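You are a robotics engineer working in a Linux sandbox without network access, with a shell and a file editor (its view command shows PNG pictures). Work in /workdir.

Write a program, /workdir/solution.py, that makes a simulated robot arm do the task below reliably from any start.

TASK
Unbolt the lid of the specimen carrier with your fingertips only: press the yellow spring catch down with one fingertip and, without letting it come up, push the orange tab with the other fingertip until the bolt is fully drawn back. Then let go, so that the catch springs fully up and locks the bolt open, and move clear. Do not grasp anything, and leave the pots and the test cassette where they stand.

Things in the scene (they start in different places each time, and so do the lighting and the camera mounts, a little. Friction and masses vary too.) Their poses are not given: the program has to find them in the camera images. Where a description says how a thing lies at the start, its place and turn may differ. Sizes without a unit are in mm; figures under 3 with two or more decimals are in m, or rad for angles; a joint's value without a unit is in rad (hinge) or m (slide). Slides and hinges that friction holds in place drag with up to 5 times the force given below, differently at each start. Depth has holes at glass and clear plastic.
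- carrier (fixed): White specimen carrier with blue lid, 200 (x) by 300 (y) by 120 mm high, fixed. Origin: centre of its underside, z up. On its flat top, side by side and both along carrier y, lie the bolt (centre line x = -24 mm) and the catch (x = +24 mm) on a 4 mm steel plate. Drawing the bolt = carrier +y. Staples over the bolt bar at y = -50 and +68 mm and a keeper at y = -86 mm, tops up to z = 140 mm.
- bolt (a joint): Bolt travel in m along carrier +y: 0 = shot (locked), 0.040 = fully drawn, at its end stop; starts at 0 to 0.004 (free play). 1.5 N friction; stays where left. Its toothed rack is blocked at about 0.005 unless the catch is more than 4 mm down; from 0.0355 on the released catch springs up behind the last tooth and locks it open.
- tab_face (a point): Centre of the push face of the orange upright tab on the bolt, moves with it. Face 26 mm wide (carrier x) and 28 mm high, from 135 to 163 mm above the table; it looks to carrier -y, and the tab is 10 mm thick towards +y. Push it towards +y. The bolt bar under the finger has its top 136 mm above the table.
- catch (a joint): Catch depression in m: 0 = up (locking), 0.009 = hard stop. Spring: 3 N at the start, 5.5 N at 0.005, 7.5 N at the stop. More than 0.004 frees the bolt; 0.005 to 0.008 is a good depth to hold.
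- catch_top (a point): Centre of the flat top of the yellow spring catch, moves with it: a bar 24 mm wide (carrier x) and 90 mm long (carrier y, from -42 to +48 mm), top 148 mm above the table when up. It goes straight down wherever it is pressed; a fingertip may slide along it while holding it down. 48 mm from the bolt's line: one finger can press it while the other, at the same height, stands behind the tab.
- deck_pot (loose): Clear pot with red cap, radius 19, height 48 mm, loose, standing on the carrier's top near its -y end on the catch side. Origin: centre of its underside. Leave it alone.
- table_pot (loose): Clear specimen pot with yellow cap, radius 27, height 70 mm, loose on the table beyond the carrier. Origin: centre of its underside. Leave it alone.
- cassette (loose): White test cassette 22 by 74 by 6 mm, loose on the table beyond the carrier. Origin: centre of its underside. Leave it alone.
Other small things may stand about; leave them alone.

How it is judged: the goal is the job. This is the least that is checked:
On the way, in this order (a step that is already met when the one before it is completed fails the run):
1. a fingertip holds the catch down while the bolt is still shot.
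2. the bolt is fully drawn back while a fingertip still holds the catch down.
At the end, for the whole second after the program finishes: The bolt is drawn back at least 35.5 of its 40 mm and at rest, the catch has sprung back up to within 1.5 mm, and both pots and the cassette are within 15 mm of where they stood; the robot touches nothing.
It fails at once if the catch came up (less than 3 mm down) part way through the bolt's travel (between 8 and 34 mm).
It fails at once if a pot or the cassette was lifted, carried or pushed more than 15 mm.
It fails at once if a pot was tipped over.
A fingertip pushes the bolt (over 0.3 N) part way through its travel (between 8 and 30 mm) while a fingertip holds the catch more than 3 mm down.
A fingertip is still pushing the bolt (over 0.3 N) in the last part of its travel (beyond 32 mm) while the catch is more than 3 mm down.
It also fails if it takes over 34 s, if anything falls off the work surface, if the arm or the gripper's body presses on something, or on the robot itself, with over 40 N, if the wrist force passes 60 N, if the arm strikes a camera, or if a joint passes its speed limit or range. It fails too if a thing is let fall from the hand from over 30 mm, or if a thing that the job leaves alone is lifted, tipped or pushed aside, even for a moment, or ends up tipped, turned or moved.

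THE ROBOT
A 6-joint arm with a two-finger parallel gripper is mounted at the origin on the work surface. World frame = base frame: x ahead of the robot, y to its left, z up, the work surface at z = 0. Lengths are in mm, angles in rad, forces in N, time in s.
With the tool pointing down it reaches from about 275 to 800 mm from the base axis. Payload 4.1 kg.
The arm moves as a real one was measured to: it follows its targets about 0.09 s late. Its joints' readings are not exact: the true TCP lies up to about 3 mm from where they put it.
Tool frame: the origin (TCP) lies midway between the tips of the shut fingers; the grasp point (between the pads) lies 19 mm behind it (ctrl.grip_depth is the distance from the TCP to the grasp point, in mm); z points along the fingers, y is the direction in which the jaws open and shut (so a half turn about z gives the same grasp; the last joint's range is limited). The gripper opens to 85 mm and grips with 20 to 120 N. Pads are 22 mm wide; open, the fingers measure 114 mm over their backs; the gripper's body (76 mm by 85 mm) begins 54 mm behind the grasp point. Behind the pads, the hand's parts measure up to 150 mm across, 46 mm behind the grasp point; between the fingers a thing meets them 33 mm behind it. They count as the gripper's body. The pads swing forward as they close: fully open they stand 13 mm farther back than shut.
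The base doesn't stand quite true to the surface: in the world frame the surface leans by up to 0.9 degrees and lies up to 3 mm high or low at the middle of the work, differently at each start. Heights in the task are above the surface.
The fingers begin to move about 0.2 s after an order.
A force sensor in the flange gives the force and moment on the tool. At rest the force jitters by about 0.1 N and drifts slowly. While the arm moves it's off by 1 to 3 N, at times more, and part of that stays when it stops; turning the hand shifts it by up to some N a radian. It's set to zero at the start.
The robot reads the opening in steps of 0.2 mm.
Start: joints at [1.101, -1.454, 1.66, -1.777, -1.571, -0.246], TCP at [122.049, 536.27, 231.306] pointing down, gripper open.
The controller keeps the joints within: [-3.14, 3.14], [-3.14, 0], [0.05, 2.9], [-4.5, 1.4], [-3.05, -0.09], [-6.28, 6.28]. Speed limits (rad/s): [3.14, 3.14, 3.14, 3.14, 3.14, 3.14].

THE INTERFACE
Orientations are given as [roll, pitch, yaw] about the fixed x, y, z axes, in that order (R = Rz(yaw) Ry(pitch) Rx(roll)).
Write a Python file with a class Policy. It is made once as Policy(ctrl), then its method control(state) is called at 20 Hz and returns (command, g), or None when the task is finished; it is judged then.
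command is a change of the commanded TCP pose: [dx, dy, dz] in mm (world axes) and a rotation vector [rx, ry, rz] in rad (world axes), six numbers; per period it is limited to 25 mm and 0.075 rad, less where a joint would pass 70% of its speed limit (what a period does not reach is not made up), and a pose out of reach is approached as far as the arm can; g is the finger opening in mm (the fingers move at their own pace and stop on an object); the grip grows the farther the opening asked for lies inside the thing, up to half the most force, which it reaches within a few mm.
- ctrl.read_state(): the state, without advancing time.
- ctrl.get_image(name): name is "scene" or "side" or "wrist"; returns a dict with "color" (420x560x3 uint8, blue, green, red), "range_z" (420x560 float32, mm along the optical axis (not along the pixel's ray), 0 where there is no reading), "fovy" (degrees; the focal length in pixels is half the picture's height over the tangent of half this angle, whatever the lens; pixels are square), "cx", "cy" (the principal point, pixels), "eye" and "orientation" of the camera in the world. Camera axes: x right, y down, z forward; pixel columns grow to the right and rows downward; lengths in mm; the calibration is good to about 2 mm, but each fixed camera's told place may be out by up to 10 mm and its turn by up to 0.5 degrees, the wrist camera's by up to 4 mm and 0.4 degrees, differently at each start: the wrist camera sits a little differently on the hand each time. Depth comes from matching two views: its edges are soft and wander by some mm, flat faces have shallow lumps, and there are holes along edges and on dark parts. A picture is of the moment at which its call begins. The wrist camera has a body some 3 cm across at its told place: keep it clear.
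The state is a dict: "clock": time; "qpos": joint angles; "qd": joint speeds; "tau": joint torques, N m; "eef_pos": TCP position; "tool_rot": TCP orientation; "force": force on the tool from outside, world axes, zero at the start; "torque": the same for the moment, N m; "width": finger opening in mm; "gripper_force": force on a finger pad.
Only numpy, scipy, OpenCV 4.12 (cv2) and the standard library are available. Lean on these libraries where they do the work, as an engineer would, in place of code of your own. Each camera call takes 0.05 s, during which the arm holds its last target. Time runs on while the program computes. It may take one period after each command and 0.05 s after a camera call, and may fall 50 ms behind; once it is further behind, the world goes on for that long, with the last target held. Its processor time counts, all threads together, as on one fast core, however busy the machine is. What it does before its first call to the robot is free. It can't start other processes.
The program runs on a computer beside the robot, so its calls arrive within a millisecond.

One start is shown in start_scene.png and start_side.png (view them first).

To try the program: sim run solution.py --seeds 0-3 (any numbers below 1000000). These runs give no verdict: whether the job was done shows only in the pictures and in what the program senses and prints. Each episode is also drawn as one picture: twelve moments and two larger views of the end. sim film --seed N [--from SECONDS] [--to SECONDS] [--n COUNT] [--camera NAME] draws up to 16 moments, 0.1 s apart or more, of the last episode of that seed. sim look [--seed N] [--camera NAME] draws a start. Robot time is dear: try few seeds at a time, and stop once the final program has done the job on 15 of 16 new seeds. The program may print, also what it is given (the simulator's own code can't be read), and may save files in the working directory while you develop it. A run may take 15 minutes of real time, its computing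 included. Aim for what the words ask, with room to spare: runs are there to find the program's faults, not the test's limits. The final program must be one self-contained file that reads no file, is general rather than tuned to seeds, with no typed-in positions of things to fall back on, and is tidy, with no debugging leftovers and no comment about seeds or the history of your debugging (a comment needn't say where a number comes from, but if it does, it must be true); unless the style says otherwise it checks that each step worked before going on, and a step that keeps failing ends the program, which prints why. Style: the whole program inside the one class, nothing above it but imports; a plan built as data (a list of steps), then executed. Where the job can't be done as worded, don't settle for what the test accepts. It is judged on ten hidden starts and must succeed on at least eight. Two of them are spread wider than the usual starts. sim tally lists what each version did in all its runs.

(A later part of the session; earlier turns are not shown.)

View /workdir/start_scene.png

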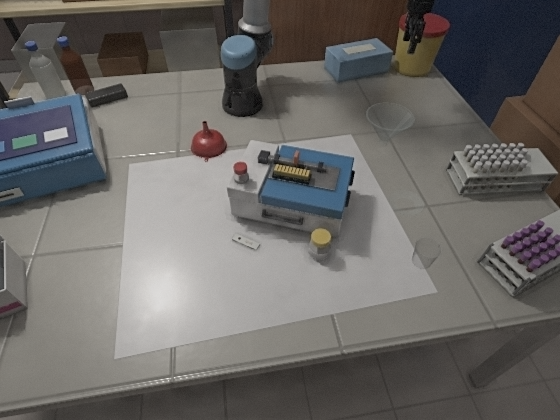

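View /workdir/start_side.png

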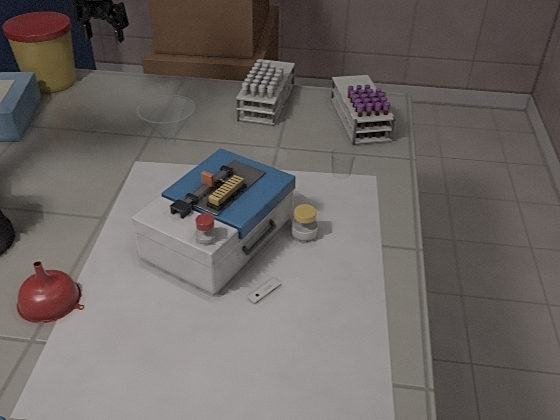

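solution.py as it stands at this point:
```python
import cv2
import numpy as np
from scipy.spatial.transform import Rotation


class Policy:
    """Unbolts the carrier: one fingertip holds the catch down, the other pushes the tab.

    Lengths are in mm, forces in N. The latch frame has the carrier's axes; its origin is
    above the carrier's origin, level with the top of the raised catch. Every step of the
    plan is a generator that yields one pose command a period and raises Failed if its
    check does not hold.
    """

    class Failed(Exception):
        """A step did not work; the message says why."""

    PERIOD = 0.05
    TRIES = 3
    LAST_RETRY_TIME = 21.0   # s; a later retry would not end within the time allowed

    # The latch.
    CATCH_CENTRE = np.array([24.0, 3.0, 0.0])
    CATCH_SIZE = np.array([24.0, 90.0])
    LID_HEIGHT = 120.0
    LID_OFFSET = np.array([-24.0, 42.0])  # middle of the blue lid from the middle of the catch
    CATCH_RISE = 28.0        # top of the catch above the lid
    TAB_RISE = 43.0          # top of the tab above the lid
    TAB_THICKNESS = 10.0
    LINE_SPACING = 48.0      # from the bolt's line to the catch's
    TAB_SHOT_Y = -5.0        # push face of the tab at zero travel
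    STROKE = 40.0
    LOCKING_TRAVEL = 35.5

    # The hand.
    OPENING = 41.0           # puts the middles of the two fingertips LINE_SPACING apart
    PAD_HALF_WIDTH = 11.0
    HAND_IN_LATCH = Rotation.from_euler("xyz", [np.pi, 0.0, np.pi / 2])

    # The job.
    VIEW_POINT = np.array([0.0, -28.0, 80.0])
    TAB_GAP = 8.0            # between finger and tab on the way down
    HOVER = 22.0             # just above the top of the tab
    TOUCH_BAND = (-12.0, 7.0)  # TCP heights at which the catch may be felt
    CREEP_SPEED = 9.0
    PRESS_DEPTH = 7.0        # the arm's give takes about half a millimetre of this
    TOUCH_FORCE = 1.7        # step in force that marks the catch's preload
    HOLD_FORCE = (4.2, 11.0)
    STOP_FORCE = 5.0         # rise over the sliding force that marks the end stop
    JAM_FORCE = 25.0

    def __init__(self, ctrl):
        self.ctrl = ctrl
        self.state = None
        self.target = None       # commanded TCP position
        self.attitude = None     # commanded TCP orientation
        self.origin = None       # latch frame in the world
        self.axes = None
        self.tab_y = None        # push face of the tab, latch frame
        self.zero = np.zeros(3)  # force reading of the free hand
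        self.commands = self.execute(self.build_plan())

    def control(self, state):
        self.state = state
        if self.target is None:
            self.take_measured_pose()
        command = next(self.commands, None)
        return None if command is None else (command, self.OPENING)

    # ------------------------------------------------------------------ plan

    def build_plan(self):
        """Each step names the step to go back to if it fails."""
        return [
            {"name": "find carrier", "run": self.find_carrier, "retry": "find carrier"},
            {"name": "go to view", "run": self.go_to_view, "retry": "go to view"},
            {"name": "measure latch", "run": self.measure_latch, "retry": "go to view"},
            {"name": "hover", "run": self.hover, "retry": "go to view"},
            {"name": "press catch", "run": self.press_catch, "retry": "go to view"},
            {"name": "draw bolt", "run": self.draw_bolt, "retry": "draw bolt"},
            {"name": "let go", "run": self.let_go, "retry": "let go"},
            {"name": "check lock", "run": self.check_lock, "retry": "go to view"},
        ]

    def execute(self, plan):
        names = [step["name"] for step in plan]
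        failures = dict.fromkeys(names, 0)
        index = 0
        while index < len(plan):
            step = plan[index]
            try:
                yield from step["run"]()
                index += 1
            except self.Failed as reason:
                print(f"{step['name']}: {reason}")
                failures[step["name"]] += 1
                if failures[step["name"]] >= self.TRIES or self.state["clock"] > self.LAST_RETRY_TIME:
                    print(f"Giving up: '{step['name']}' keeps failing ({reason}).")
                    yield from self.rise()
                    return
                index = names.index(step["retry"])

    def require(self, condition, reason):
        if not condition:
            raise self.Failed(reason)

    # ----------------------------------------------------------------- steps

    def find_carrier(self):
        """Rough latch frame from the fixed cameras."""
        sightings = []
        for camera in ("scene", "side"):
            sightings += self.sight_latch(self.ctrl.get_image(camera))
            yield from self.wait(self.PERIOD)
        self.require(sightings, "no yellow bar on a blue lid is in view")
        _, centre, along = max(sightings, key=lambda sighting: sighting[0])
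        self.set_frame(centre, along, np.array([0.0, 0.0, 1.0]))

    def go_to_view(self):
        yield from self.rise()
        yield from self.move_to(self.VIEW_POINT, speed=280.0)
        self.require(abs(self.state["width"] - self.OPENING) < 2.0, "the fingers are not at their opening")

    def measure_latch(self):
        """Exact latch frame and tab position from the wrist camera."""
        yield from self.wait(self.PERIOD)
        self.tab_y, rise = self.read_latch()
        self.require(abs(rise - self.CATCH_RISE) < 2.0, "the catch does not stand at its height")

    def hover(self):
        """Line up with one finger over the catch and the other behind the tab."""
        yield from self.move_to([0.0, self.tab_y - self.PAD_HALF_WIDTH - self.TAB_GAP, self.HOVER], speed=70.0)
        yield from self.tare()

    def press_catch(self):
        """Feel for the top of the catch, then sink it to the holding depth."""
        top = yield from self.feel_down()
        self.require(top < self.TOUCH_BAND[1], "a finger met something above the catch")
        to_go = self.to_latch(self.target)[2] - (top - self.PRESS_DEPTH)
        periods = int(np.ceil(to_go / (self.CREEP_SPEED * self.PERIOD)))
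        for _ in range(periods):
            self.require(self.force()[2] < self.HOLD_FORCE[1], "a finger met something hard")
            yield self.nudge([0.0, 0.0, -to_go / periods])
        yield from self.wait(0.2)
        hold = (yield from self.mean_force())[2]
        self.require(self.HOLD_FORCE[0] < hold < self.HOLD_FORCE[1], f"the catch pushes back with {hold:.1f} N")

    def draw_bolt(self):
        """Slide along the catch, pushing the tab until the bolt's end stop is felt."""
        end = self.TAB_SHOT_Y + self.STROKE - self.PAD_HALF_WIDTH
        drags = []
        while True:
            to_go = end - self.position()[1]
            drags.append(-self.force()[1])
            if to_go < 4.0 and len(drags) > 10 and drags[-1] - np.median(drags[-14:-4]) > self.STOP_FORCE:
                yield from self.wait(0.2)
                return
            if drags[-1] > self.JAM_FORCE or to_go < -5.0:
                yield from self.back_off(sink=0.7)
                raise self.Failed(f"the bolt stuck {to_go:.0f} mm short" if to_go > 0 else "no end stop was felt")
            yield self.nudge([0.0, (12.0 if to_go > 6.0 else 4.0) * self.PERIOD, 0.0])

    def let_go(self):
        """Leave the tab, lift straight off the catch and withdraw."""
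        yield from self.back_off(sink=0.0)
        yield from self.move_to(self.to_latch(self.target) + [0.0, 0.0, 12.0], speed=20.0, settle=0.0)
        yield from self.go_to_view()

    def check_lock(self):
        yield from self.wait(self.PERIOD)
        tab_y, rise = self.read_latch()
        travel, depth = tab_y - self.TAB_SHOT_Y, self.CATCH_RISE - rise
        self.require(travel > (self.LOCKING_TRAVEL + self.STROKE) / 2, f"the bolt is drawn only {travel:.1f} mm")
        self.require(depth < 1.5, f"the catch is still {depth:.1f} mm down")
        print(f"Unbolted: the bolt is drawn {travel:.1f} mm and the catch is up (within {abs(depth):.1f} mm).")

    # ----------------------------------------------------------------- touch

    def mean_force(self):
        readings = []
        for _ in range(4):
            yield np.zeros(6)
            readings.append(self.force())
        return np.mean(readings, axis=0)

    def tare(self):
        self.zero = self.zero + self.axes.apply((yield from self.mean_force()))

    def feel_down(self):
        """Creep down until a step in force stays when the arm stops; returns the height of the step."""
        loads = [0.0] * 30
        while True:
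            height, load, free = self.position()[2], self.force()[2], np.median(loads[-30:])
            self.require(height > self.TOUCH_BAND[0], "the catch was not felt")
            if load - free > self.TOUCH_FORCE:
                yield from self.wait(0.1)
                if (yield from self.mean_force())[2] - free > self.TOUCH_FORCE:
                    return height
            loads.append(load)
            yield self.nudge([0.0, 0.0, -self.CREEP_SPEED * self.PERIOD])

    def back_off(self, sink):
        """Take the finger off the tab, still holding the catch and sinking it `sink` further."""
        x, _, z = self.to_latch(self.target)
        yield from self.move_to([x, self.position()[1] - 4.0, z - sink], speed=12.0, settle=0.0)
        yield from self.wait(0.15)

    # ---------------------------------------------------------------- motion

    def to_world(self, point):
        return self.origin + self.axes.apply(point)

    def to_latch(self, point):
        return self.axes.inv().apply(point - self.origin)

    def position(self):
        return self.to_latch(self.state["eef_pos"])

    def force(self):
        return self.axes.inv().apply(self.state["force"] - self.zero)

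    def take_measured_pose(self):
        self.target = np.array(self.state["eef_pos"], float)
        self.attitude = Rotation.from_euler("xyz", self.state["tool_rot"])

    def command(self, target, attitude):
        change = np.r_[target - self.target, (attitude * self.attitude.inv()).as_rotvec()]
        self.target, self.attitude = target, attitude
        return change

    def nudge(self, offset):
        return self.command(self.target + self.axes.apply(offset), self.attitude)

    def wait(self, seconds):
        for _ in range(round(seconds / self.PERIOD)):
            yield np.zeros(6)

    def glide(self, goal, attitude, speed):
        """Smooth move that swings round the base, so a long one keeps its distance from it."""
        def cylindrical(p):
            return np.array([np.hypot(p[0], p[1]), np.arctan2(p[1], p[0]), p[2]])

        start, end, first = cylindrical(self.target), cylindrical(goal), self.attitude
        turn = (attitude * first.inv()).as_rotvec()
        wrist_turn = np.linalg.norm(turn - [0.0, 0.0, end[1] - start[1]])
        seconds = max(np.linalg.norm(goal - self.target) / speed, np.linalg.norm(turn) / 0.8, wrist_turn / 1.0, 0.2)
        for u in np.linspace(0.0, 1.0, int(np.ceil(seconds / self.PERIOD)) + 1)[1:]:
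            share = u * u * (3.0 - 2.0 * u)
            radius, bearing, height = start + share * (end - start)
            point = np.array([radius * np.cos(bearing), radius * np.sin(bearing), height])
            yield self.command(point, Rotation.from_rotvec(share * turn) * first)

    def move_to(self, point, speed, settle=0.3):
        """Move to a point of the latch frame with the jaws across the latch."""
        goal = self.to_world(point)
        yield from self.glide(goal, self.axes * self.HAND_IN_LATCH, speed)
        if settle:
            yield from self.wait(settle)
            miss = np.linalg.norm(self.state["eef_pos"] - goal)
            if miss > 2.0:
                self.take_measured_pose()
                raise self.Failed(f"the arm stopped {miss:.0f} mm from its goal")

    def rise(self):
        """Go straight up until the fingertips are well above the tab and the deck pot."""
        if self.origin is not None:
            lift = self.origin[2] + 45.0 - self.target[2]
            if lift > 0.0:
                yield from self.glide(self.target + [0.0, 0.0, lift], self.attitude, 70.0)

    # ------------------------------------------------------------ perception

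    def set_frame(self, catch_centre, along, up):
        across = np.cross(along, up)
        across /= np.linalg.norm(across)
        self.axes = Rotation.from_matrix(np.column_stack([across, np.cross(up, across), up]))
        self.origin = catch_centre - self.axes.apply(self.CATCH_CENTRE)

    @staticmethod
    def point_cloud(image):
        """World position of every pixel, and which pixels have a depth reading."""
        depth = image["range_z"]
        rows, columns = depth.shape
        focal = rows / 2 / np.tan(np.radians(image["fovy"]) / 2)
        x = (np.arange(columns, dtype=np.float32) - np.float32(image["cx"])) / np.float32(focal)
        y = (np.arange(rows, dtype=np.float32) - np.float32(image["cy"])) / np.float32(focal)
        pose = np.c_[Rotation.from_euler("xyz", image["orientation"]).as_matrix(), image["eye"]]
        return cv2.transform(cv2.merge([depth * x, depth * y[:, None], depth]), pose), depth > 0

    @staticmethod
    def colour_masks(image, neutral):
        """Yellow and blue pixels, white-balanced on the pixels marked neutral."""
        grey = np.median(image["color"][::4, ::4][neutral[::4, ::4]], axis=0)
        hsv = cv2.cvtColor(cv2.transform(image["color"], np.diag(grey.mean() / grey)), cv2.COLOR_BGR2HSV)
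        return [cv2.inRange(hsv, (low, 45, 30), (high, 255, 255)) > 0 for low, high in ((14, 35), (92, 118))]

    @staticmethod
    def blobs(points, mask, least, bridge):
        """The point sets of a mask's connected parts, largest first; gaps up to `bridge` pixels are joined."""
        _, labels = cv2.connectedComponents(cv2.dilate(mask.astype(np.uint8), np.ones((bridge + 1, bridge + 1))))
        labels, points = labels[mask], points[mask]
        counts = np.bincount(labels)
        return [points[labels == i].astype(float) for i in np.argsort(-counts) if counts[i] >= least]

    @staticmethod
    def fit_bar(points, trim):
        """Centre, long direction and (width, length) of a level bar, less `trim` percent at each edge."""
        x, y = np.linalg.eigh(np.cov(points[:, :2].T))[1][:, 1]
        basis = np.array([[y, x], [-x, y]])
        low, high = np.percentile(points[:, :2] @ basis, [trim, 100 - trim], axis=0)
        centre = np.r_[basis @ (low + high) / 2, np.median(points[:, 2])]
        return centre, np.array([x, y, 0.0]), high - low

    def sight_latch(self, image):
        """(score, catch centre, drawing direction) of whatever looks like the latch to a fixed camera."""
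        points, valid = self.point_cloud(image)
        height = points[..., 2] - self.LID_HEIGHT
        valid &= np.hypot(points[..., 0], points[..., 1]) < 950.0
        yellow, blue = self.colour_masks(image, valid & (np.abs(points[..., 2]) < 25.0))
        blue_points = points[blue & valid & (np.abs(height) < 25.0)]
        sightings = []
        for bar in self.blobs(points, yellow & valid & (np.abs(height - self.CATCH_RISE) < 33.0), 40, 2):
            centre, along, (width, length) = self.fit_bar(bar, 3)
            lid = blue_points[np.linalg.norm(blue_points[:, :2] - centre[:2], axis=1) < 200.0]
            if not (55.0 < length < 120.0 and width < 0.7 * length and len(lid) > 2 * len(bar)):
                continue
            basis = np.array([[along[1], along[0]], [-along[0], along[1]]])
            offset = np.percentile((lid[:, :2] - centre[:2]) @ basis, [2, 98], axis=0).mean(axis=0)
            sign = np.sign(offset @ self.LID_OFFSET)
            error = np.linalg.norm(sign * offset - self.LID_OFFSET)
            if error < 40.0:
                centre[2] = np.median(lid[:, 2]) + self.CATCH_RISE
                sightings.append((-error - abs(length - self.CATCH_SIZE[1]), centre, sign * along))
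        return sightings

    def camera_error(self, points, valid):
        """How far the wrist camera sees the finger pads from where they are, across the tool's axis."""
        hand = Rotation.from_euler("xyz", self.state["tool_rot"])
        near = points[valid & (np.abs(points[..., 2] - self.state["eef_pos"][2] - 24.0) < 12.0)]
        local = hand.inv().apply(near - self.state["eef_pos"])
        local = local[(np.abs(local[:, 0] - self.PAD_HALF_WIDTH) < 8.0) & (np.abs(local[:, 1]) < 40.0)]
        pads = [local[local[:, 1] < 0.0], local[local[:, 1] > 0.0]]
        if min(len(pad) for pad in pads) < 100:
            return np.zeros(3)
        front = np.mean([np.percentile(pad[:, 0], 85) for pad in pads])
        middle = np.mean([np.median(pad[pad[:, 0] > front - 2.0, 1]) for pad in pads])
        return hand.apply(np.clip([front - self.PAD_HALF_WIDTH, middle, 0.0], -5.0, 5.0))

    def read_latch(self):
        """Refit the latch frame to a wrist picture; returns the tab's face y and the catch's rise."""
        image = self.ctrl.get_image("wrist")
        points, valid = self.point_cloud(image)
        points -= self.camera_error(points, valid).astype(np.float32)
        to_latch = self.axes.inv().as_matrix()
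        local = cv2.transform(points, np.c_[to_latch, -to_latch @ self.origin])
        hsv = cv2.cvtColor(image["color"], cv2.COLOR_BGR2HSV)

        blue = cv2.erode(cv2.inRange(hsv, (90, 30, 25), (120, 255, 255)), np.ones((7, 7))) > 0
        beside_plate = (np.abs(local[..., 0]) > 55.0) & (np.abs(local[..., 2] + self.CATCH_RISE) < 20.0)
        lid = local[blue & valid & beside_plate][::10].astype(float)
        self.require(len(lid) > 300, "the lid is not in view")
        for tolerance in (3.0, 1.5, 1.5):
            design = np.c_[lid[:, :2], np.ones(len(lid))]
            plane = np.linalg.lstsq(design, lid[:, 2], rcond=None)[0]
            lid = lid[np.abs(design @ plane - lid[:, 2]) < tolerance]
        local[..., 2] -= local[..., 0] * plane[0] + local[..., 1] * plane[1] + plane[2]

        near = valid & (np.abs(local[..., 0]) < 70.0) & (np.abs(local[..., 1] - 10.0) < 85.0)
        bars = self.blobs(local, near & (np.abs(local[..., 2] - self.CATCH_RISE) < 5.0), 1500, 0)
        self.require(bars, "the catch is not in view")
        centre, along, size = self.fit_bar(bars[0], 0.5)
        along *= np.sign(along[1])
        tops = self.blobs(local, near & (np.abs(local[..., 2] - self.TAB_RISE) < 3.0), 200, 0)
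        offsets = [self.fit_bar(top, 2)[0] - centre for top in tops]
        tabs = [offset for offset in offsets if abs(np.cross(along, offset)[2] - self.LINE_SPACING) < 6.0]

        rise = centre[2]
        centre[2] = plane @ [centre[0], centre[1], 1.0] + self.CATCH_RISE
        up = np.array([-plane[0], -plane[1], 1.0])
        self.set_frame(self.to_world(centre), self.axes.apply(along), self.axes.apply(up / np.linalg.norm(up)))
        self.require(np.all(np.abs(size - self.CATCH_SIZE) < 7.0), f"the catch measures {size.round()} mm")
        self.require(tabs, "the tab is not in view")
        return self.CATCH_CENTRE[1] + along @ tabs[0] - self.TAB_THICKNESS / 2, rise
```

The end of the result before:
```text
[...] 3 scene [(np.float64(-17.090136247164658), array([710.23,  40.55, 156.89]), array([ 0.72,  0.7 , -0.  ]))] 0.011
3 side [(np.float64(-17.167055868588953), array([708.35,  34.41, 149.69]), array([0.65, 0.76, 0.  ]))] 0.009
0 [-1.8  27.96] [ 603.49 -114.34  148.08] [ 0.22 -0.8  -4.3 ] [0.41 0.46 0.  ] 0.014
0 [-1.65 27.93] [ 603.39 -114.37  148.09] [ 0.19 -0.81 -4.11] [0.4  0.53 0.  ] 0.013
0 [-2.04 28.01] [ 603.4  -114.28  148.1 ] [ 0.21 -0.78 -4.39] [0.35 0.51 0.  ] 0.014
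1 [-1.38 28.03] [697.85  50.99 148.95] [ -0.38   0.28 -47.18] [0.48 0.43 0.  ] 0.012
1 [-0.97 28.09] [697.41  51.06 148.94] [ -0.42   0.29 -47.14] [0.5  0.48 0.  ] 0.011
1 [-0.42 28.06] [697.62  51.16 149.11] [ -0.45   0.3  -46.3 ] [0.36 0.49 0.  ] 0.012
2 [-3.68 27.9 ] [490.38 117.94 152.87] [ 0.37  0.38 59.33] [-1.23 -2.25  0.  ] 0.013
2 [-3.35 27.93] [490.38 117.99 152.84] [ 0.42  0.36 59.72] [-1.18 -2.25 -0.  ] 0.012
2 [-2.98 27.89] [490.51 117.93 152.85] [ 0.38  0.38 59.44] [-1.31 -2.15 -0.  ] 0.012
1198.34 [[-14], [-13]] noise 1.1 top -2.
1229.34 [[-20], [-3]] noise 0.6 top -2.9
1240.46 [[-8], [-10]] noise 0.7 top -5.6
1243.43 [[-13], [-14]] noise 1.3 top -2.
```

```bash
cd /workdir; python3 - <<'E'
s=open('solution.py').read()
s=s.replace("wrist_turn / 1.0, 0.2)","wrist_turn / 1.0, 0.2)").replace("""        seconds = max(np.linalg.norm(goal - self.target) / speed, np.linalg.norm(turn) / 0.8, wrist_turn / 1.0, 0.2)
""","""        turn_time = max(np.linalg.norm(turn), wrist_turn) / self.TURN_SPEED
        seconds = max(np.linalg.norm(goal - self.target) / speed, turn_time, 0.2)
""").replace("    PAD_HALF_WIDTH = 11.0\n","    PAD_HALF_WIDTH = 11.0\n    TURN_SPEED = 0.85        # rad/s, mean over a move\n")
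open('solution.py','w').write(s)
E
cat solution.py; sim run solution.py --seeds 100-103
```

```text
import cv2
import numpy as np
from scipy.spatial.transform import Rotation


class Policy:
    """Unbolts the carrier: one fingertip holds the catch down, the other pushes the tab.

    Lengths are in mm, forces in N. The latch frame has the carrier's axes; its origin is
    above the carrier's origin, level with the top of the raised catch. Every step of the
    plan is a generator that yields one pose command a period and raises Failed if its
    check does not hold.
    """

    class Failed(Exception):
        """A step did not work; the message says why."""

    PERIOD = 0.05
    TRIES = 3
    LAST_RETRY_TIME = 21.0   # s; a later retry would not end within the time allowed

    # The latch.
    CATCH_CENTRE = np.array([24.0, 3.0, 0.0])
    CATCH_SIZE = np.array([24.0, 90.0])
    LID_HEIGHT = 120.0
    LID_OFFSET = np.array([-24.0, 42.0])  # middle of the blue lid from the middle of the catch
    CATCH_RISE = 28.0        # top of the catch above the lid
    TAB_RISE = 43.0          # top of the tab above the lid
    TAB_THICKNESS = 10.0
    LINE_SPACING = 48.0      # from the bolt's line to the catch's
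    TAB_SHOT_Y = -5.0        # push face of the tab at zero travel
    STROKE = 40.0
    LOCKING_TRAVEL = 35.5

    # The hand.
    OPENING = 41.0           # puts the middles of the two fingertips LINE_SPACING apart
    PAD_HALF_WIDTH = 11.0
    TURN_SPEED = 0.85        # rad/s, mean over a move
    HAND_IN_LATCH = Rotation.from_euler("xyz", [np.pi, 0.0, np.pi / 2])

    # The job.
    VIEW_POINT = np.array([0.0, -28.0, 80.0])
    TAB_GAP = 8.0            # between finger and tab on the way down
    HOVER = 22.0             # just above the top of the tab
    TOUCH_BAND = (-12.0, 7.0)  # TCP heights at which the catch may be felt
    CREEP_SPEED = 9.0
    PRESS_DEPTH = 7.0        # the arm's give takes about half a millimetre of this
    TOUCH_FORCE = 1.7        # step in force that marks the catch's preload
    HOLD_FORCE = (4.2, 11.0)
    STOP_FORCE = 5.0         # rise over the sliding force that marks the end stop
    JAM_FORCE = 25.0

    def __init__(self, ctrl):
        self.ctrl = ctrl
        self.state = None
        self.target = None       # commanded TCP position
        self.attitude = None     # commanded TCP orientation
        self.origin = None       # latch frame in the world
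        self.axes = None
        self.tab_y = None        # push face of the tab, latch frame
        self.zero = np.zeros(3)  # force reading of the free hand
        self.commands = self.execute(self.build_plan())

    def control(self, state):
        self.state = state
        if self.target is None:
            self.take_measured_pose()
        command = next(self.commands, None)
        return None if command is None else (command, self.OPENING)

    # ------------------------------------------------------------------ plan

    def build_plan(self):
        """Each step names the step to go back to if it fails."""
        return [
            {"name": "find carrier", "run": self.find_carrier, "retry": "find carrier"},
            {"name": "go to view", "run": self.go_to_view, "retry": "go to view"},
            {"name": "measure latch", "run": self.measure_latch, "retry": "go to view"},
            {"name": "hover", "run": self.hover, "retry": "go to view"},
            {"name": "press catch", "run": self.press_catch, "retry": "go to view"},
            {"name": "draw bolt", "run": self.draw_bolt, "retry": "draw bolt"},
            {"name": "let go", "run": self.let_go, "retry": "let go"},
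            {"name": "check lock", "run": self.check_lock, "retry": "go to view"},
        ]

    def execute(self, plan):
        names = [step["name"] for step in plan]
        failures = dict.fromkeys(names, 0)
        index = 0
        while index < len(plan):
            step = plan[index]
            try:
                yield from step["run"]()
                index += 1
            except self.Failed as reason:
                print(f"{step['name']}: {reason}")
                failures[step["name"]] += 1
                if failures[step["name"]] >= self.TRIES or self.state["clock"] > self.LAST_RETRY_TIME:
                    print(f"Giving up: '{step['name']}' keeps failing ({reason}).")
                    yield from self.rise()
                    return
                index = names.index(step["retry"])

    def require(self, condition, reason):
        if not condition:
            raise self.Failed(reason)

    # ----------------------------------------------------------------- steps

    def find_carrier(self):
        """Rough latch frame from the fixed cameras."""
        sightings = []
        for camera in ("scene", "side"):
            sightings += self.sight_latch(self.ctrl.get_image(camera))
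            yield from self.wait(self.PERIOD)
        self.require(sightings, "no yellow bar on a blue lid is in view")
        _, centre, along = max(sightings, key=lambda sighting: sighting[0])
        self.set_frame(centre, along, np.array([0.0, 0.0, 1.0]))

    def go_to_view(self):
        yield from self.rise()
        yield from self.move_to(self.VIEW_POINT, speed=280.0)
        self.require(abs(self.state["width"] - self.OPENING) < 2.0, "the fingers are not at their opening")

    def measure_latch(self):
        """Exact latch frame and tab position from the wrist camera."""
        yield from self.wait(self.PERIOD)
        self.tab_y, rise = self.read_latch()
        self.require(abs(rise - self.CATCH_RISE) < 2.0, "the catch does not stand at its height")

    def hover(self):
        """Line up with one finger over the catch and the other behind the tab."""
        yield from self.move_to([0.0, self.tab_y - self.PAD_HALF_WIDTH - self.TAB_GAP, self.HOVER], speed=70.0)
        yield from self.tare()

    def press_catch(self):
        """Feel for the top of the catch, then sink it to the holding depth."""
        top = yield from self.feel_down()
        self.require(top < self.TOUCH_BAND[1], "a finger met something above the catch")
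        to_go = self.to_latch(self.target)[2] - (top - self.PRESS_DEPTH)
        periods = int(np.ceil(to_go / (self.CREEP_SPEED * self.PERIOD)))
        for _ in range(periods):
            self.require(self.force()[2] < self.HOLD_FORCE[1], "a finger met something hard")
            yield self.nudge([0.0, 0.0, -to_go / periods])
        yield from self.wait(0.2)
        hold = (yield from self.mean_force())[2]
        self.require(self.HOLD_FORCE[0] < hold < self.HOLD_FORCE[1], f"the catch pushes back with {hold:.1f} N")

    def draw_bolt(self):
        """Slide along the catch, pushing the tab until the bolt's end stop is felt."""
        end = self.TAB_SHOT_Y + self.STROKE - self.PAD_HALF_WIDTH
        drags = []
        while True:
            to_go = end - self.position()[1]
            drags.append(-self.force()[1])
            if to_go < 4.0 and len(drags) > 10 and drags[-1] - np.median(drags[-14:-4]) > self.STOP_FORCE:
                yield from self.wait(0.2)
                return
            if drags[-1] > self.JAM_FORCE or to_go < -5.0:
                yield from self.back_off(sink=0.7)
                raise self.Failed(f"the bolt stuck {to_go:.0f} mm short" if to_go > 0 else "no end stop was felt")
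            yield self.nudge([0.0, (12.0 if to_go > 6.0 else 4.0) * self.PERIOD, 0.0])

    def let_go(self):
        """Leave the tab, lift straight off the catch and withdraw."""
        yield from self.back_off(sink=0.0)
        yield from self.move_to(self.to_latch(self.target) + [0.0, 0.0, 12.0], speed=20.0, settle=0.0)
        yield from self.go_to_view()

    def check_lock(self):
        yield from self.wait(self.PERIOD)
        tab_y, rise = self.read_latch()
        travel, depth = tab_y - self.TAB_SHOT_Y, self.CATCH_RISE - rise
        self.require(travel > (self.LOCKING_TRAVEL + self.STROKE) / 2, f"the bolt is drawn only {travel:.1f} mm")
        self.require(depth < 1.5, f"the catch is still {depth:.1f} mm down")
        print(f"Unbolted: the bolt is drawn {travel:.1f} mm and the catch is up (within {abs(depth):.1f} mm).")

    # ----------------------------------------------------------------- touch

    def mean_force(self):
        readings = []
        for _ in range(4):
            yield np.zeros(6)
            readings.append(self.force())
        return np.mean(readings, axis=0)

    def tare(self):
        self.zero = self.zero + self.axes.apply((yield from self.mean_force()))

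    def feel_down(self):
        """Creep down until a step in force stays when the arm stops; returns the height of the step."""
        loads = [0.0] * 30
        while True:
            height, load, free = self.position()[2], self.force()[2], np.median(loads[-30:])
            self.require(height > self.TOUCH_BAND[0], "the catch was not felt")
            if load - free > self.TOUCH_FORCE:
                yield from self.wait(0.1)
                if (yield from self.mean_force())[2] - free > self.TOUCH_FORCE:
                    return height
            loads.append(load)
            yield self.nudge([0.0, 0.0, -self.CREEP_SPEED * self.PERIOD])

    def back_off(self, sink):
        """Take the finger off the tab, still holding the catch and sinking it `sink` further."""
        x, _, z = self.to_latch(self.target)
        yield from self.move_to([x, self.position()[1] - 4.0, z - sink], speed=12.0, settle=0.0)
        yield from self.wait(0.15)

    # ---------------------------------------------------------------- motion

    def to_world(self, point):
        return self.origin + self.axes.apply(point)

    def to_latch(self, point):
        return self.axes.inv().apply(point - self.origin)

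    def position(self):
        return self.to_latch(self.state["eef_pos"])

    def force(self):
        return self.axes.inv().apply(self.state["force"] - self.zero)

    def take_measured_pose(self):
        self.target = np.array(self.state["eef_pos"], float)
        self.attitude = Rotation.from_euler("xyz", self.state["tool_rot"])

    def command(self, target, attitude):
        change = np.r_[target - self.target, (attitude * self.attitude.inv()).as_rotvec()]
        self.target, self.attitude = target, attitude
        return change

    def nudge(self, offset):
        return self.command(self.target + self.axes.apply(offset), self.attitude)

    def wait(self, seconds):
        for _ in range(round(seconds / self.PERIOD)):
            yield np.zeros(6)

    def glide(self, goal, attitude, speed):
        """Smooth move that swings round the base, so a long one keeps its distance from it."""
        def cylindrical(p):
            return np.array([np.hypot(p[0], p[1]), np.arctan2(p[1], p[0]), p[2]])

        start, end, first = cylindrical(self.target), cylindrical(goal), self.attitude
        turn = (attitude * first.inv()).as_rotvec()
        wrist_turn = np.linalg.norm(turn - [0.0, 0.0, end[1] - start[1]])
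        turn_time = max(np.linalg.norm(turn), wrist_turn) / self.TURN_SPEED
        seconds = max(np.linalg.norm(goal - self.target) / speed, turn_time, 0.2)
        for u in np.linspace(0.0, 1.0, int(np.ceil(seconds / self.PERIOD)) + 1)[1:]:
            share = u * u * (3.0 - 2.0 * u)
            radius, bearing, height = start + share * (end - start)
            point = np.array([radius * np.cos(bearing), radius * np.sin(bearing), height])
            yield self.command(point, Rotation.from_rotvec(share * turn) * first)

    def move_to(self, point, speed, settle=0.3):
        """Move to a point of the latch frame with the jaws across the latch."""
        goal = self.to_world(point)
        yield from self.glide(goal, self.axes * self.HAND_IN_LATCH, speed)
        if settle:
            yield from self.wait(settle)
            miss = np.linalg.norm(self.state["eef_pos"] - goal)
            if miss > 2.0:
                self.take_measured_pose()
                raise self.Failed(f"the arm stopped {miss:.0f} mm from its goal")

    def rise(self):
        """Go straight up until the fingertips are well above the tab and the deck pot."""
        if self.origin is not None:
            lift = self.origin[2] + 45.0 - self.target[2]
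            if lift > 0.0:
                yield from self.glide(self.target + [0.0, 0.0, lift], self.attitude, 70.0)

    # ------------------------------------------------------------ perception

    def set_frame(self, catch_centre, along, up):
        across = np.cross(along, up)
        across /= np.linalg.norm(across)
        self.axes = Rotation.from_matrix(np.column_stack([across, np.cross(up, across), up]))
        self.origin = catch_centre - self.axes.apply(self.CATCH_CENTRE)

    @staticmethod
    def point_cloud(image):
        """World position of every pixel, and which pixels have a depth reading."""
        depth = image["range_z"]
        rows, columns = depth.shape
        focal = rows / 2 / np.tan(np.radians(image["fovy"]) / 2)
        x = (np.arange(columns, dtype=np.float32) - np.float32(image["cx"])) / np.float32(focal)
        y = (np.arange(rows, dtype=np.float32) - np.float32(image["cy"])) / np.float32(focal)
        pose = np.c_[Rotation.from_euler("xyz", image["orientation"]).as_matrix(), image["eye"]]
        return cv2.transform(cv2.merge([depth * x, depth * y[:, None], depth]), pose), depth > 0

    @staticmethod
    def colour_masks(image, neutral):
        """Yellow and blue pixels, white-balanced on the pixels marked neutral."""
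        grey = np.median(image["color"][::4, ::4][neutral[::4, ::4]], axis=0)
        hsv = cv2.cvtColor(cv2.transform(image["color"], np.diag(grey.mean() / grey)), cv2.COLOR_BGR2HSV)
        return [cv2.inRange(hsv, (low, 45, 30), (high, 255, 255)) > 0 for low, high in ((14, 35), (92, 118))]

    @staticmethod
    def blobs(points, mask, least, bridge):
        """The point sets of a mask's connected parts, largest first; gaps up to `bridge` pixels are joined."""
        _, labels = cv2.connectedComponents(cv2.dilate(mask.astype(np.uint8), np.ones((bridge + 1, bridge + 1))))
        labels, points = labels[mask], points[mask]
        counts = np.bincount(labels)
        return [points[labels == i].astype(float) for i in np.argsort(-counts) if counts[i] >= least]

    @staticmethod
    def fit_bar(points, trim):
        """Centre, long direction and (width, length) of a level bar, less `trim` percent at each edge."""
        x, y = np.linalg.eigh(np.cov(points[:, :2].T))[1][:, 1]
        basis = np.array([[y, x], [-x, y]])
        low, high = np.percentile(points[:, :2] @ basis, [trim, 100 - trim], axis=0)
        centre = np.r_[basis @ (low + high) / 2, np.median(points[:, 2])]
        return centre, np.array([x, y, 0.0]), high - low

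    def sight_latch(self, image):
        """(score, catch centre, drawing direction) of whatever looks like the latch to a fixed camera."""
        points, valid = self.point_cloud(image)
        height = points[..., 2] - self.LID_HEIGHT
        valid &= np.hypot(points[..., 0], points[..., 1]) < 950.0
        yellow, blue = self.colour_masks(image, valid & (np.abs(points[..., 2]) < 25.0))
        blue_points = points[blue & valid & (np.abs(height) < 25.0)]
        sightings = []
        for bar in self.blobs(points, yellow & valid & (np.abs(height - self.CATCH_RISE) < 33.0), 40, 2):
            centre, along, (width, length) = self.fit_bar(bar, 3)
            lid = blue_points[np.linalg.norm(blue_points[:, :2] - centre[:2], axis=1) < 200.0]
            if not (55.0 < length < 120.0 and width < 0.7 * length and len(lid) > 2 * len(bar)):
                continue
            basis = np.array([[along[1], along[0]], [-along[0], along[1]]])
            offset = np.percentile((lid[:, :2] - centre[:2]) @ basis, [2, 98], axis=0).mean(axis=0)
            sign = np.sign(offset @ self.LID_OFFSET)
            error = np.linalg.norm(sign * offset - self.LID_OFFSET)
            if error < 40.0:
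                centre[2] = np.median(lid[:, 2]) + self.CATCH_RISE
                sightings.append((-error - abs(length - self.CATCH_SIZE[1]), centre, sign * along))
        return sightings

    def camera_error(self, points, valid):
        """How far the wrist camera sees the finger pads from where they are, across the tool's axis."""
        hand = Rotation.from_euler("xyz", self.state["tool_rot"])
        near = points[valid & (np.abs(points[..., 2] - self.state["eef_pos"][2] - 24.0) < 12.0)]
        local = hand.inv().apply(near - self.state["eef_pos"])
        local = local[(np.abs(local[:, 0] - self.PAD_HALF_WIDTH) < 8.0) & (np.abs(local[:, 1]) < 40.0)]
        pads = [local[local[:, 1] < 0.0], local[local[:, 1] > 0.0]]
        if min(len(pad) for pad in pads) < 100:
            return np.zeros(3)
        front = np.mean([np.percentile(pad[:, 0], 85) for pad in pads])
        middle = np.mean([np.median(pad[pad[:, 0] > front - 2.0, 1]) for pad in pads])
        return hand.apply(np.clip([front - self.PAD_HALF_WIDTH, middle, 0.0], -5.0, 5.0))

    def read_latch(self):
        """Refit the latch frame to a wrist picture; returns the tab's face y and the catch's rise."""
        image = self.ctrl.get_image("wrist")
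        points, valid = self.point_cloud(image)
        points -= self.camera_error(points, valid).astype(np.float32)
        to_latch = self.axes.inv().as_matrix()
        local = cv2.transform(points, np.c_[to_latch, -to_latch @ self.origin])
        hsv = cv2.cvtColor(image["color"], cv2.COLOR_BGR2HSV)

        blue = cv2.erode(cv2.inRange(hsv, (90, 30, 25), (120, 255, 255)), np.ones((7, 7))) > 0
        beside_plate = (np.abs(local[..., 0]) > 55.0) & (np.abs(local[..., 2] + self.CATCH_RISE) < 20.0)
        lid = local[blue & valid & beside_plate][::10].astype(float)
        self.require(len(lid) > 300, "the lid is not in view")
        for tolerance in (3.0, 1.5, 1.5):
            design = np.c_[lid[:, :2], np.ones(len(lid))]
            plane = np.linalg.lstsq(design, lid[:, 2], rcond=None)[0]
            lid = lid[np.abs(design @ plane - lid[:, 2]) < tolerance]
        local[..., 2] -= local[..., 0] * plane[0] + local[..., 1] * plane[1] + plane[2]

        near = valid & (np.abs(local[..., 0]) < 70.0) & (np.abs(local[..., 1] - 10.0) < 85.0)
        bars = self.blobs(local, near & (np.abs(local[..., 2] - self.CATCH_RISE) < 5.0), 1500, 0)
        self.require(bars, "the catch is not in view")
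        centre, along, size = self.fit_bar(bars[0], 0.5)
        along *= np.sign(along[1])
        tops = self.blobs(local, near & (np.abs(local[..., 2] - self.TAB_RISE) < 3.0), 200, 0)
        offsets = [self.fit_bar(top, 2)[0] - centre for top in tops]
        tabs = [offset for offset in offsets if abs(np.cross(along, offset)[2] - self.LINE_SPACING) < 6.0]

        rise = centre[2]
        centre[2] = plane @ [centre[0], centre[1], 1.0] + self.CATCH_RISE
        up = np.array([-plane[0], -plane[1], 1.0])
        self.set_frame(self.to_world(centre), self.axes.apply(along), self.axes.apply(up / np.linalg.norm(up)))
        self.require(np.all(np.abs(size - self.CATCH_SIZE) < 7.0), f"the catch measures {size.round()} mm")
        self.require(tabs, "the tab is not in view")
        return self.CATCH_CENTRE[1] + along @ tabs[0] - self.TAB_THICKNESS / 2, rise
seed 100: ran (18.15 s)
  peaks (forces smoothed over 0.04 s; joint_speed as a share of its limit): {'wrist_N': 19.9, 'joint_speed': 0.22}
  printed:
    Unbolted: the bolt is drawn 39.9 mm and the catch is up (within 0.1 mm).
seed 101: ran (18.15 s)
  peaks (forces smoothed over 0.04 s; joint_speed as a share of its limit): {'wrist_N': 16.96, 'joint_speed': 0.26}
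  printed:
    Unbolted: the bolt is drawn 40.1 mm and the catch is up (within 0.0 mm).
seed 102: ran (17.4 s)
  peaks (forces smoothed over 0.04 s; joint_speed as a share of its limit): {'wrist_N': 20.99, 'joint_speed': 0.26}
  printed:
    Unbolted: the bolt is drawn 40.5 mm and the catch is up (within 0.1 mm).
seed 103: ran (17.9 s)
  peaks (forces smoothed over 0.04 s; joint_speed as a share of its limit): {'wrist_N': 14.71, 'joint_speed': 0.36}
  printed:
    Unbolted: the bolt is drawn 39.5 mm and the catch is up (within 0.1 mm).
seed 100 drawn, picture: /workdir/pics/film_17_100.png
seed 101 drawn, picture: /workdir/pics/film_17_101.png
seed 102 drawn, picture: /workdir/pics/film_17_102.png
seed 103 drawn, picture: /workdir/pics/film_17_103.png
4 run
```

View /workdir/pics/film_17_103.png

```bash
cd /workdir; sim film --seed 102 --from 7 --to 16.5 --n 12 --camera wrist
```

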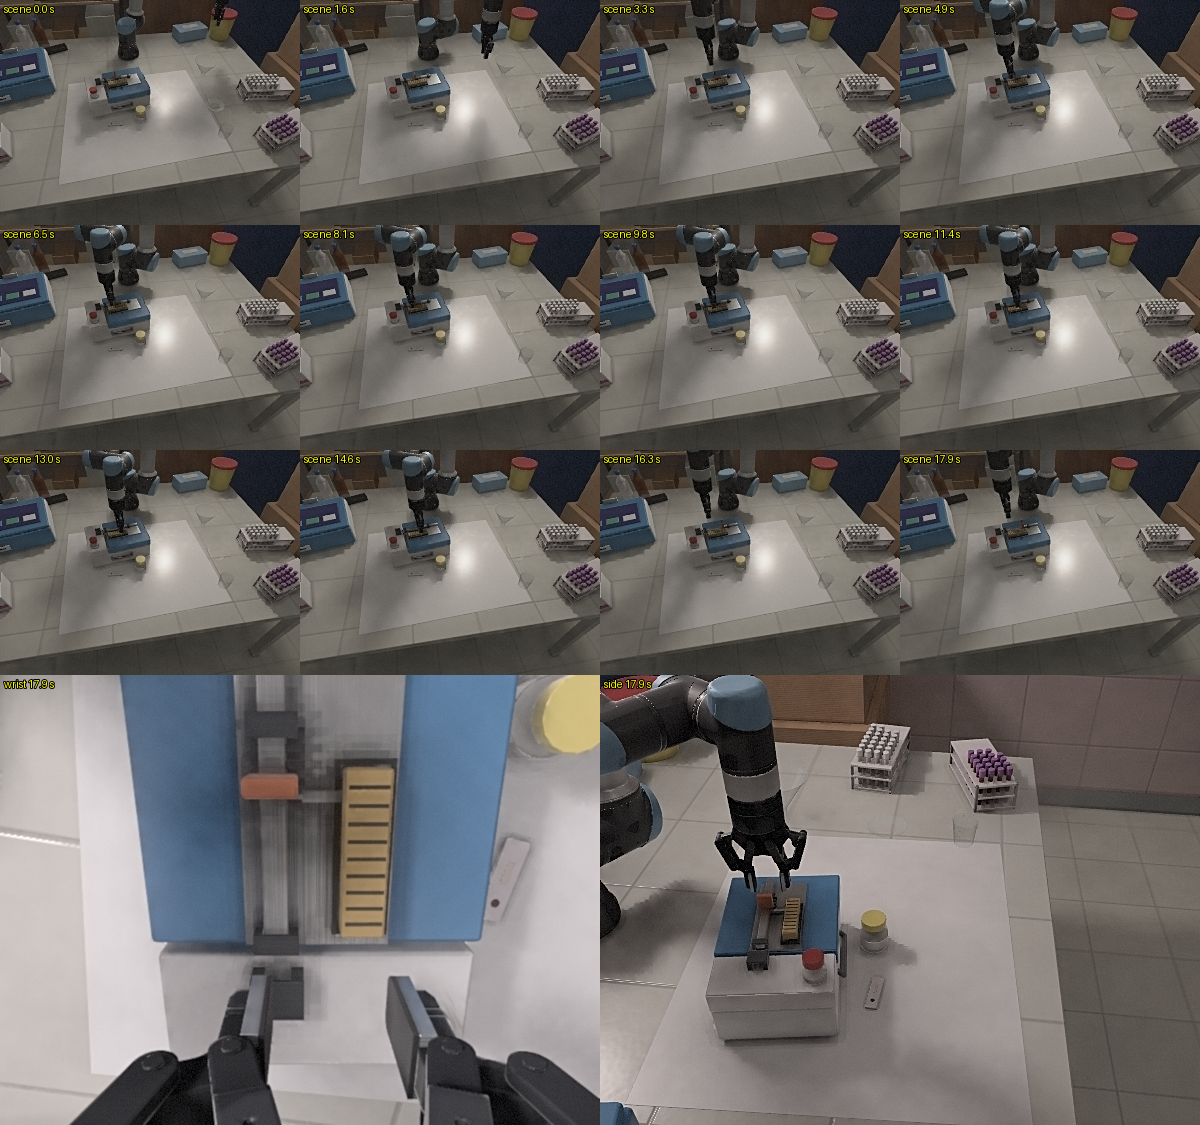

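```text
picture: /workdir/pics/part_0_102.png
```

View /workdir/pics/part_0_102.png

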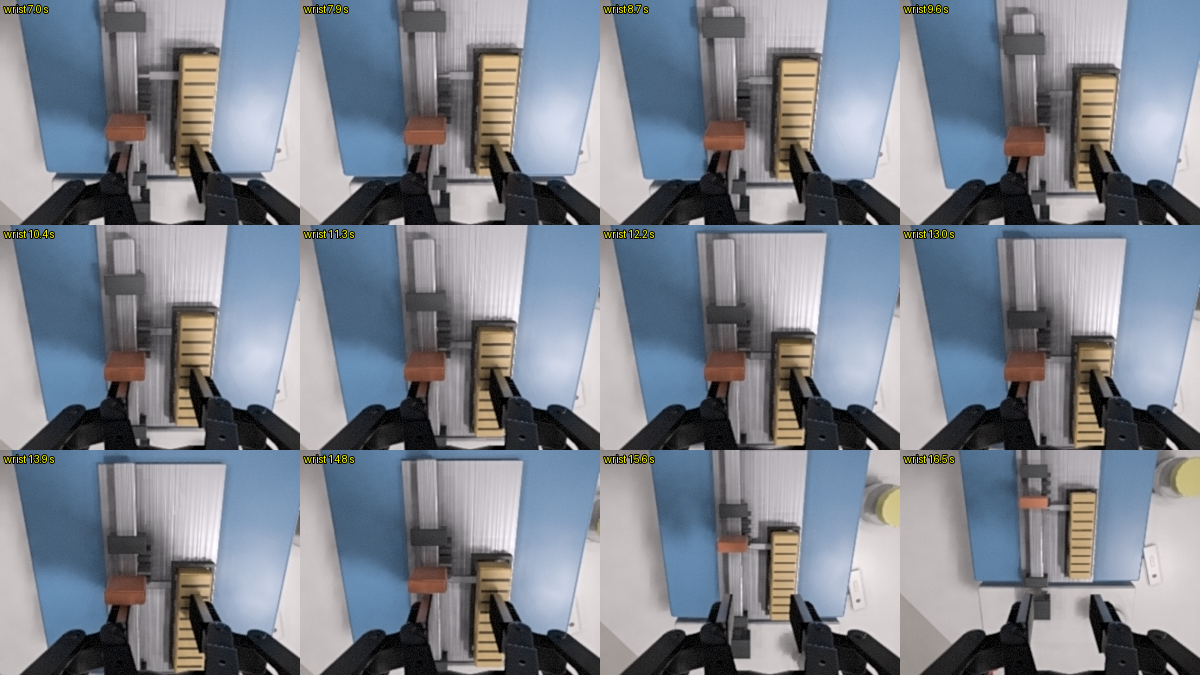

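```bash
cd /workdir; sim run solution.py --seeds 104-109 | grep -v drawn,
```

```text
seed 104: ran (17.35 s)
  peaks (forces smoothed over 0.04 s; joint_speed as a share of its limit): {'wrist_N': 20.23, 'joint_speed': 0.27}
  printed:
    Unbolted: the bolt is drawn 39.8 mm and the catch is up (within 0.0 mm).
seed 105: ran (17.8 s)
  peaks (forces smoothed over 0.04 s; joint_speed as a share of its limit): {'wrist_N': 18.25, 'joint_speed': 0.31}
  printed:
    Unbolted: the bolt is drawn 39.9 mm and the catch is up (within 0.3 mm).
seed 106: ran (18.15 s)
  peaks (forces smoothed over 0.04 s; joint_speed as a share of its limit): {'wrist_N': 16.84, 'joint_speed': 0.27}
  printed:
    Unbolted: the bolt is drawn 40.4 mm and the catch is up (within 0.1 mm).
seed 107: ran (17.55 s)
  peaks (forces smoothed over 0.04 s; joint_speed as a share of its limit): {'wrist_N': 16.68, 'joint_speed': 0.28}
  printed:
    Unbolted: the bolt is drawn 40.3 mm and the catch is up (within 0.0 mm).
seed 108: ran (18.15 s)
  peaks (forces smoothed over 0.04 s; joint_speed as a share of its limit): {'wrist_N': 15.32, 'joint_speed': 0.28}
  printed:
    Unbolted: the bolt is drawn 39.7 mm and the catch is up (within 0.2 mm).
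seed 109: ran (17.35 s)
  peaks (forces smoothed over 0.04 s; joint_speed as a share of its limit): {'wrist_N': 17.42, 'joint_speed': 0.34}
  printed:
    Unbolted: the bolt is drawn 40.1 mm and the catch is up (within 0.1 mm).
6 run
```

```bash
cd /workdir; sim run solution.py --seeds 110-115 | grep -v drawn,; sim tally; python3 - <<'E'
import cv2,glob,numpy as np
T=[]
for s in range(100,116):
    im=cv2.imread(sorted(glob.glob(f'pics/film_*_{s}.png'))[-1])
    a=im[30:200,30:250];b=im[480:650,930:1150];c=cv2.resize(im[675:,600:],(227,170),interpolation=cv2.INTER_AREA)
    t=np.hstack([a,b,c]).copy();cv2.putText(t,str(s),(2,165),0,.5,(0,255,255));T.append(t)
T+=[T[0]*0]*2
cv2.imwrite('m.png',np.vstack([np.hstack(T[i:i+3]) for i in range(0,18,3)]))
E
```

View /workdir/m.png

```text
seed 110: ran (18.6 s)
  peaks (forces smoothed over 0.04 s; joint_speed as a share of its limit): {'wrist_N': 20.54, 'joint_speed': 0.31}
  printed:
    Unbolted: the bolt is drawn 39.9 mm and the catch is up (within 0.1 mm).
seed 111: ran (17.7 s)
  peaks (forces smoothed over 0.04 s; joint_speed as a share of its limit): {'wrist_N': 21.75, 'joint_speed': 0.4}
  printed:
    Unbolted: the bolt is drawn 39.8 mm and the catch is up (within 0.2 mm).
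seed 112: ran (17.2 s)
  peaks (forces smoothed over 0.04 s; joint_speed as a share of its limit): {'wrist_N': 18.45, 'joint_speed': 0.3}
  printed:
    Unbolted: the bolt is drawn 39.5 mm and the catch is up (within 0.1 mm).
seed 113: ran (18.0 s)
  peaks (forces smoothed over 0.04 s; joint_speed as a share of its limit): {'wrist_N': 17.18, 'joint_speed': 0.34}
  printed:
    Unbolted: the bolt is drawn 40.0 mm and the catch is up (within 0.1 mm).
seed 114: ran (18.35 s)
  peaks (forces smoothed over 0.04 s; joint_speed as a share of its limit): {'wrist_N': 14.55, 'joint_speed': 0.27}
  printed:
    Unbolted: the bolt is drawn 39.8 mm and the catch is up (within 0.1 mm).
seed 115: ran (16.7 s)
  peaks (forces smoothed over 0.04 s; joint_speed as a share of its limit): {'wrist_N': 14.09, 'joint_speed': 0.39}
  printed:
    Unbolted: the bolt is drawn 39.2 mm and the catch is up (within 0.1 mm).
6 run
version 1, dev/dump.py: 4 runs, on seeds 1-4; peak wrist force 0 N, highest fall 0 mm, largest shift of a thing to be left alone 0 mm
version 2, dev/explore.py: 3 runs, on seeds 1,3-4; peak wrist force 1 N, highest fall 0 mm, largest shift of a thing to be left alone 0 mm
version 3, dev/t.py: 2 runs, on seeds 1,4; peak wrist force 28 N, highest fall 0 mm, largest shift of a thing to be left alone 0 mm
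version 4, dev/t.py: 4 runs, on seeds 0,2,5-6; peak wrist force 24 N, highest fall 0 mm, largest shift of a thing to be left alone 0 mm
version 5, solution.py as it stands: 16 runs, on seeds 100-115; peak wrist force 22 N, highest fall 0 mm, largest shift of a thing to be left alone 0 mm
```

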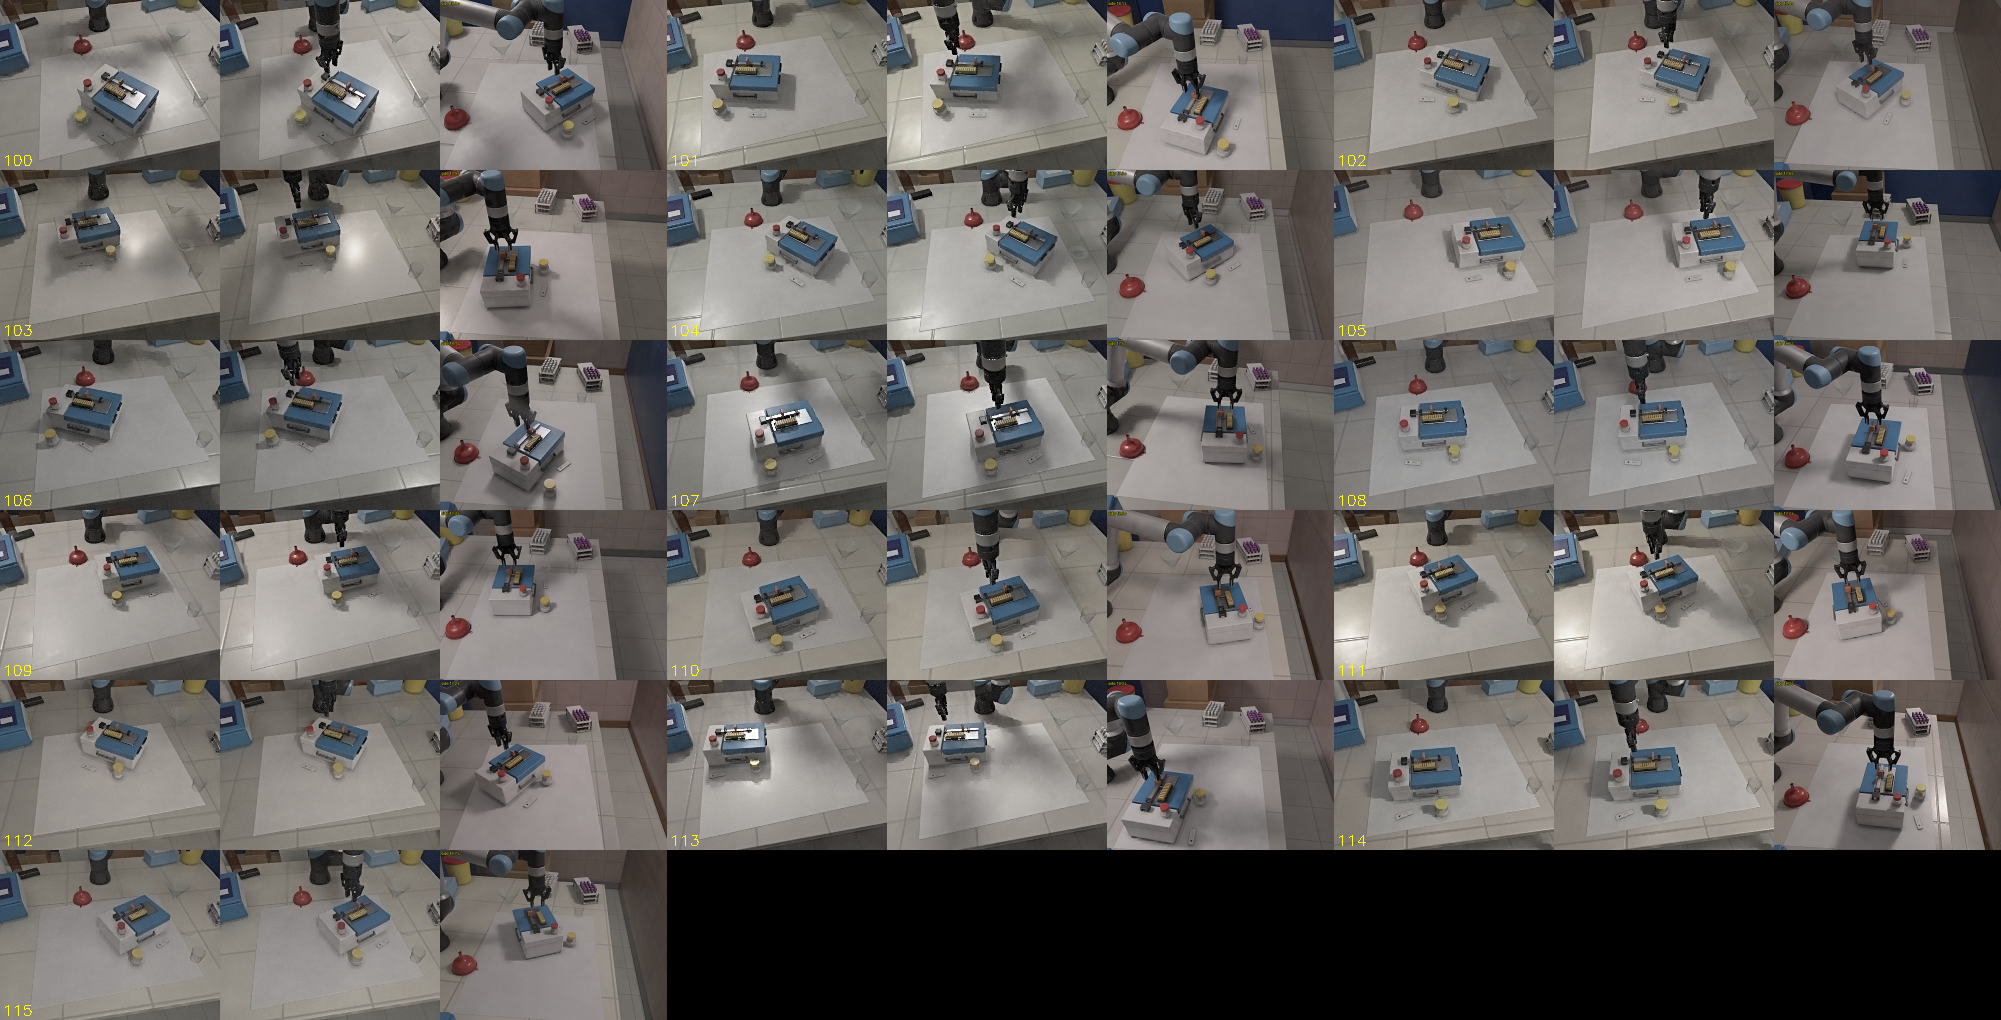

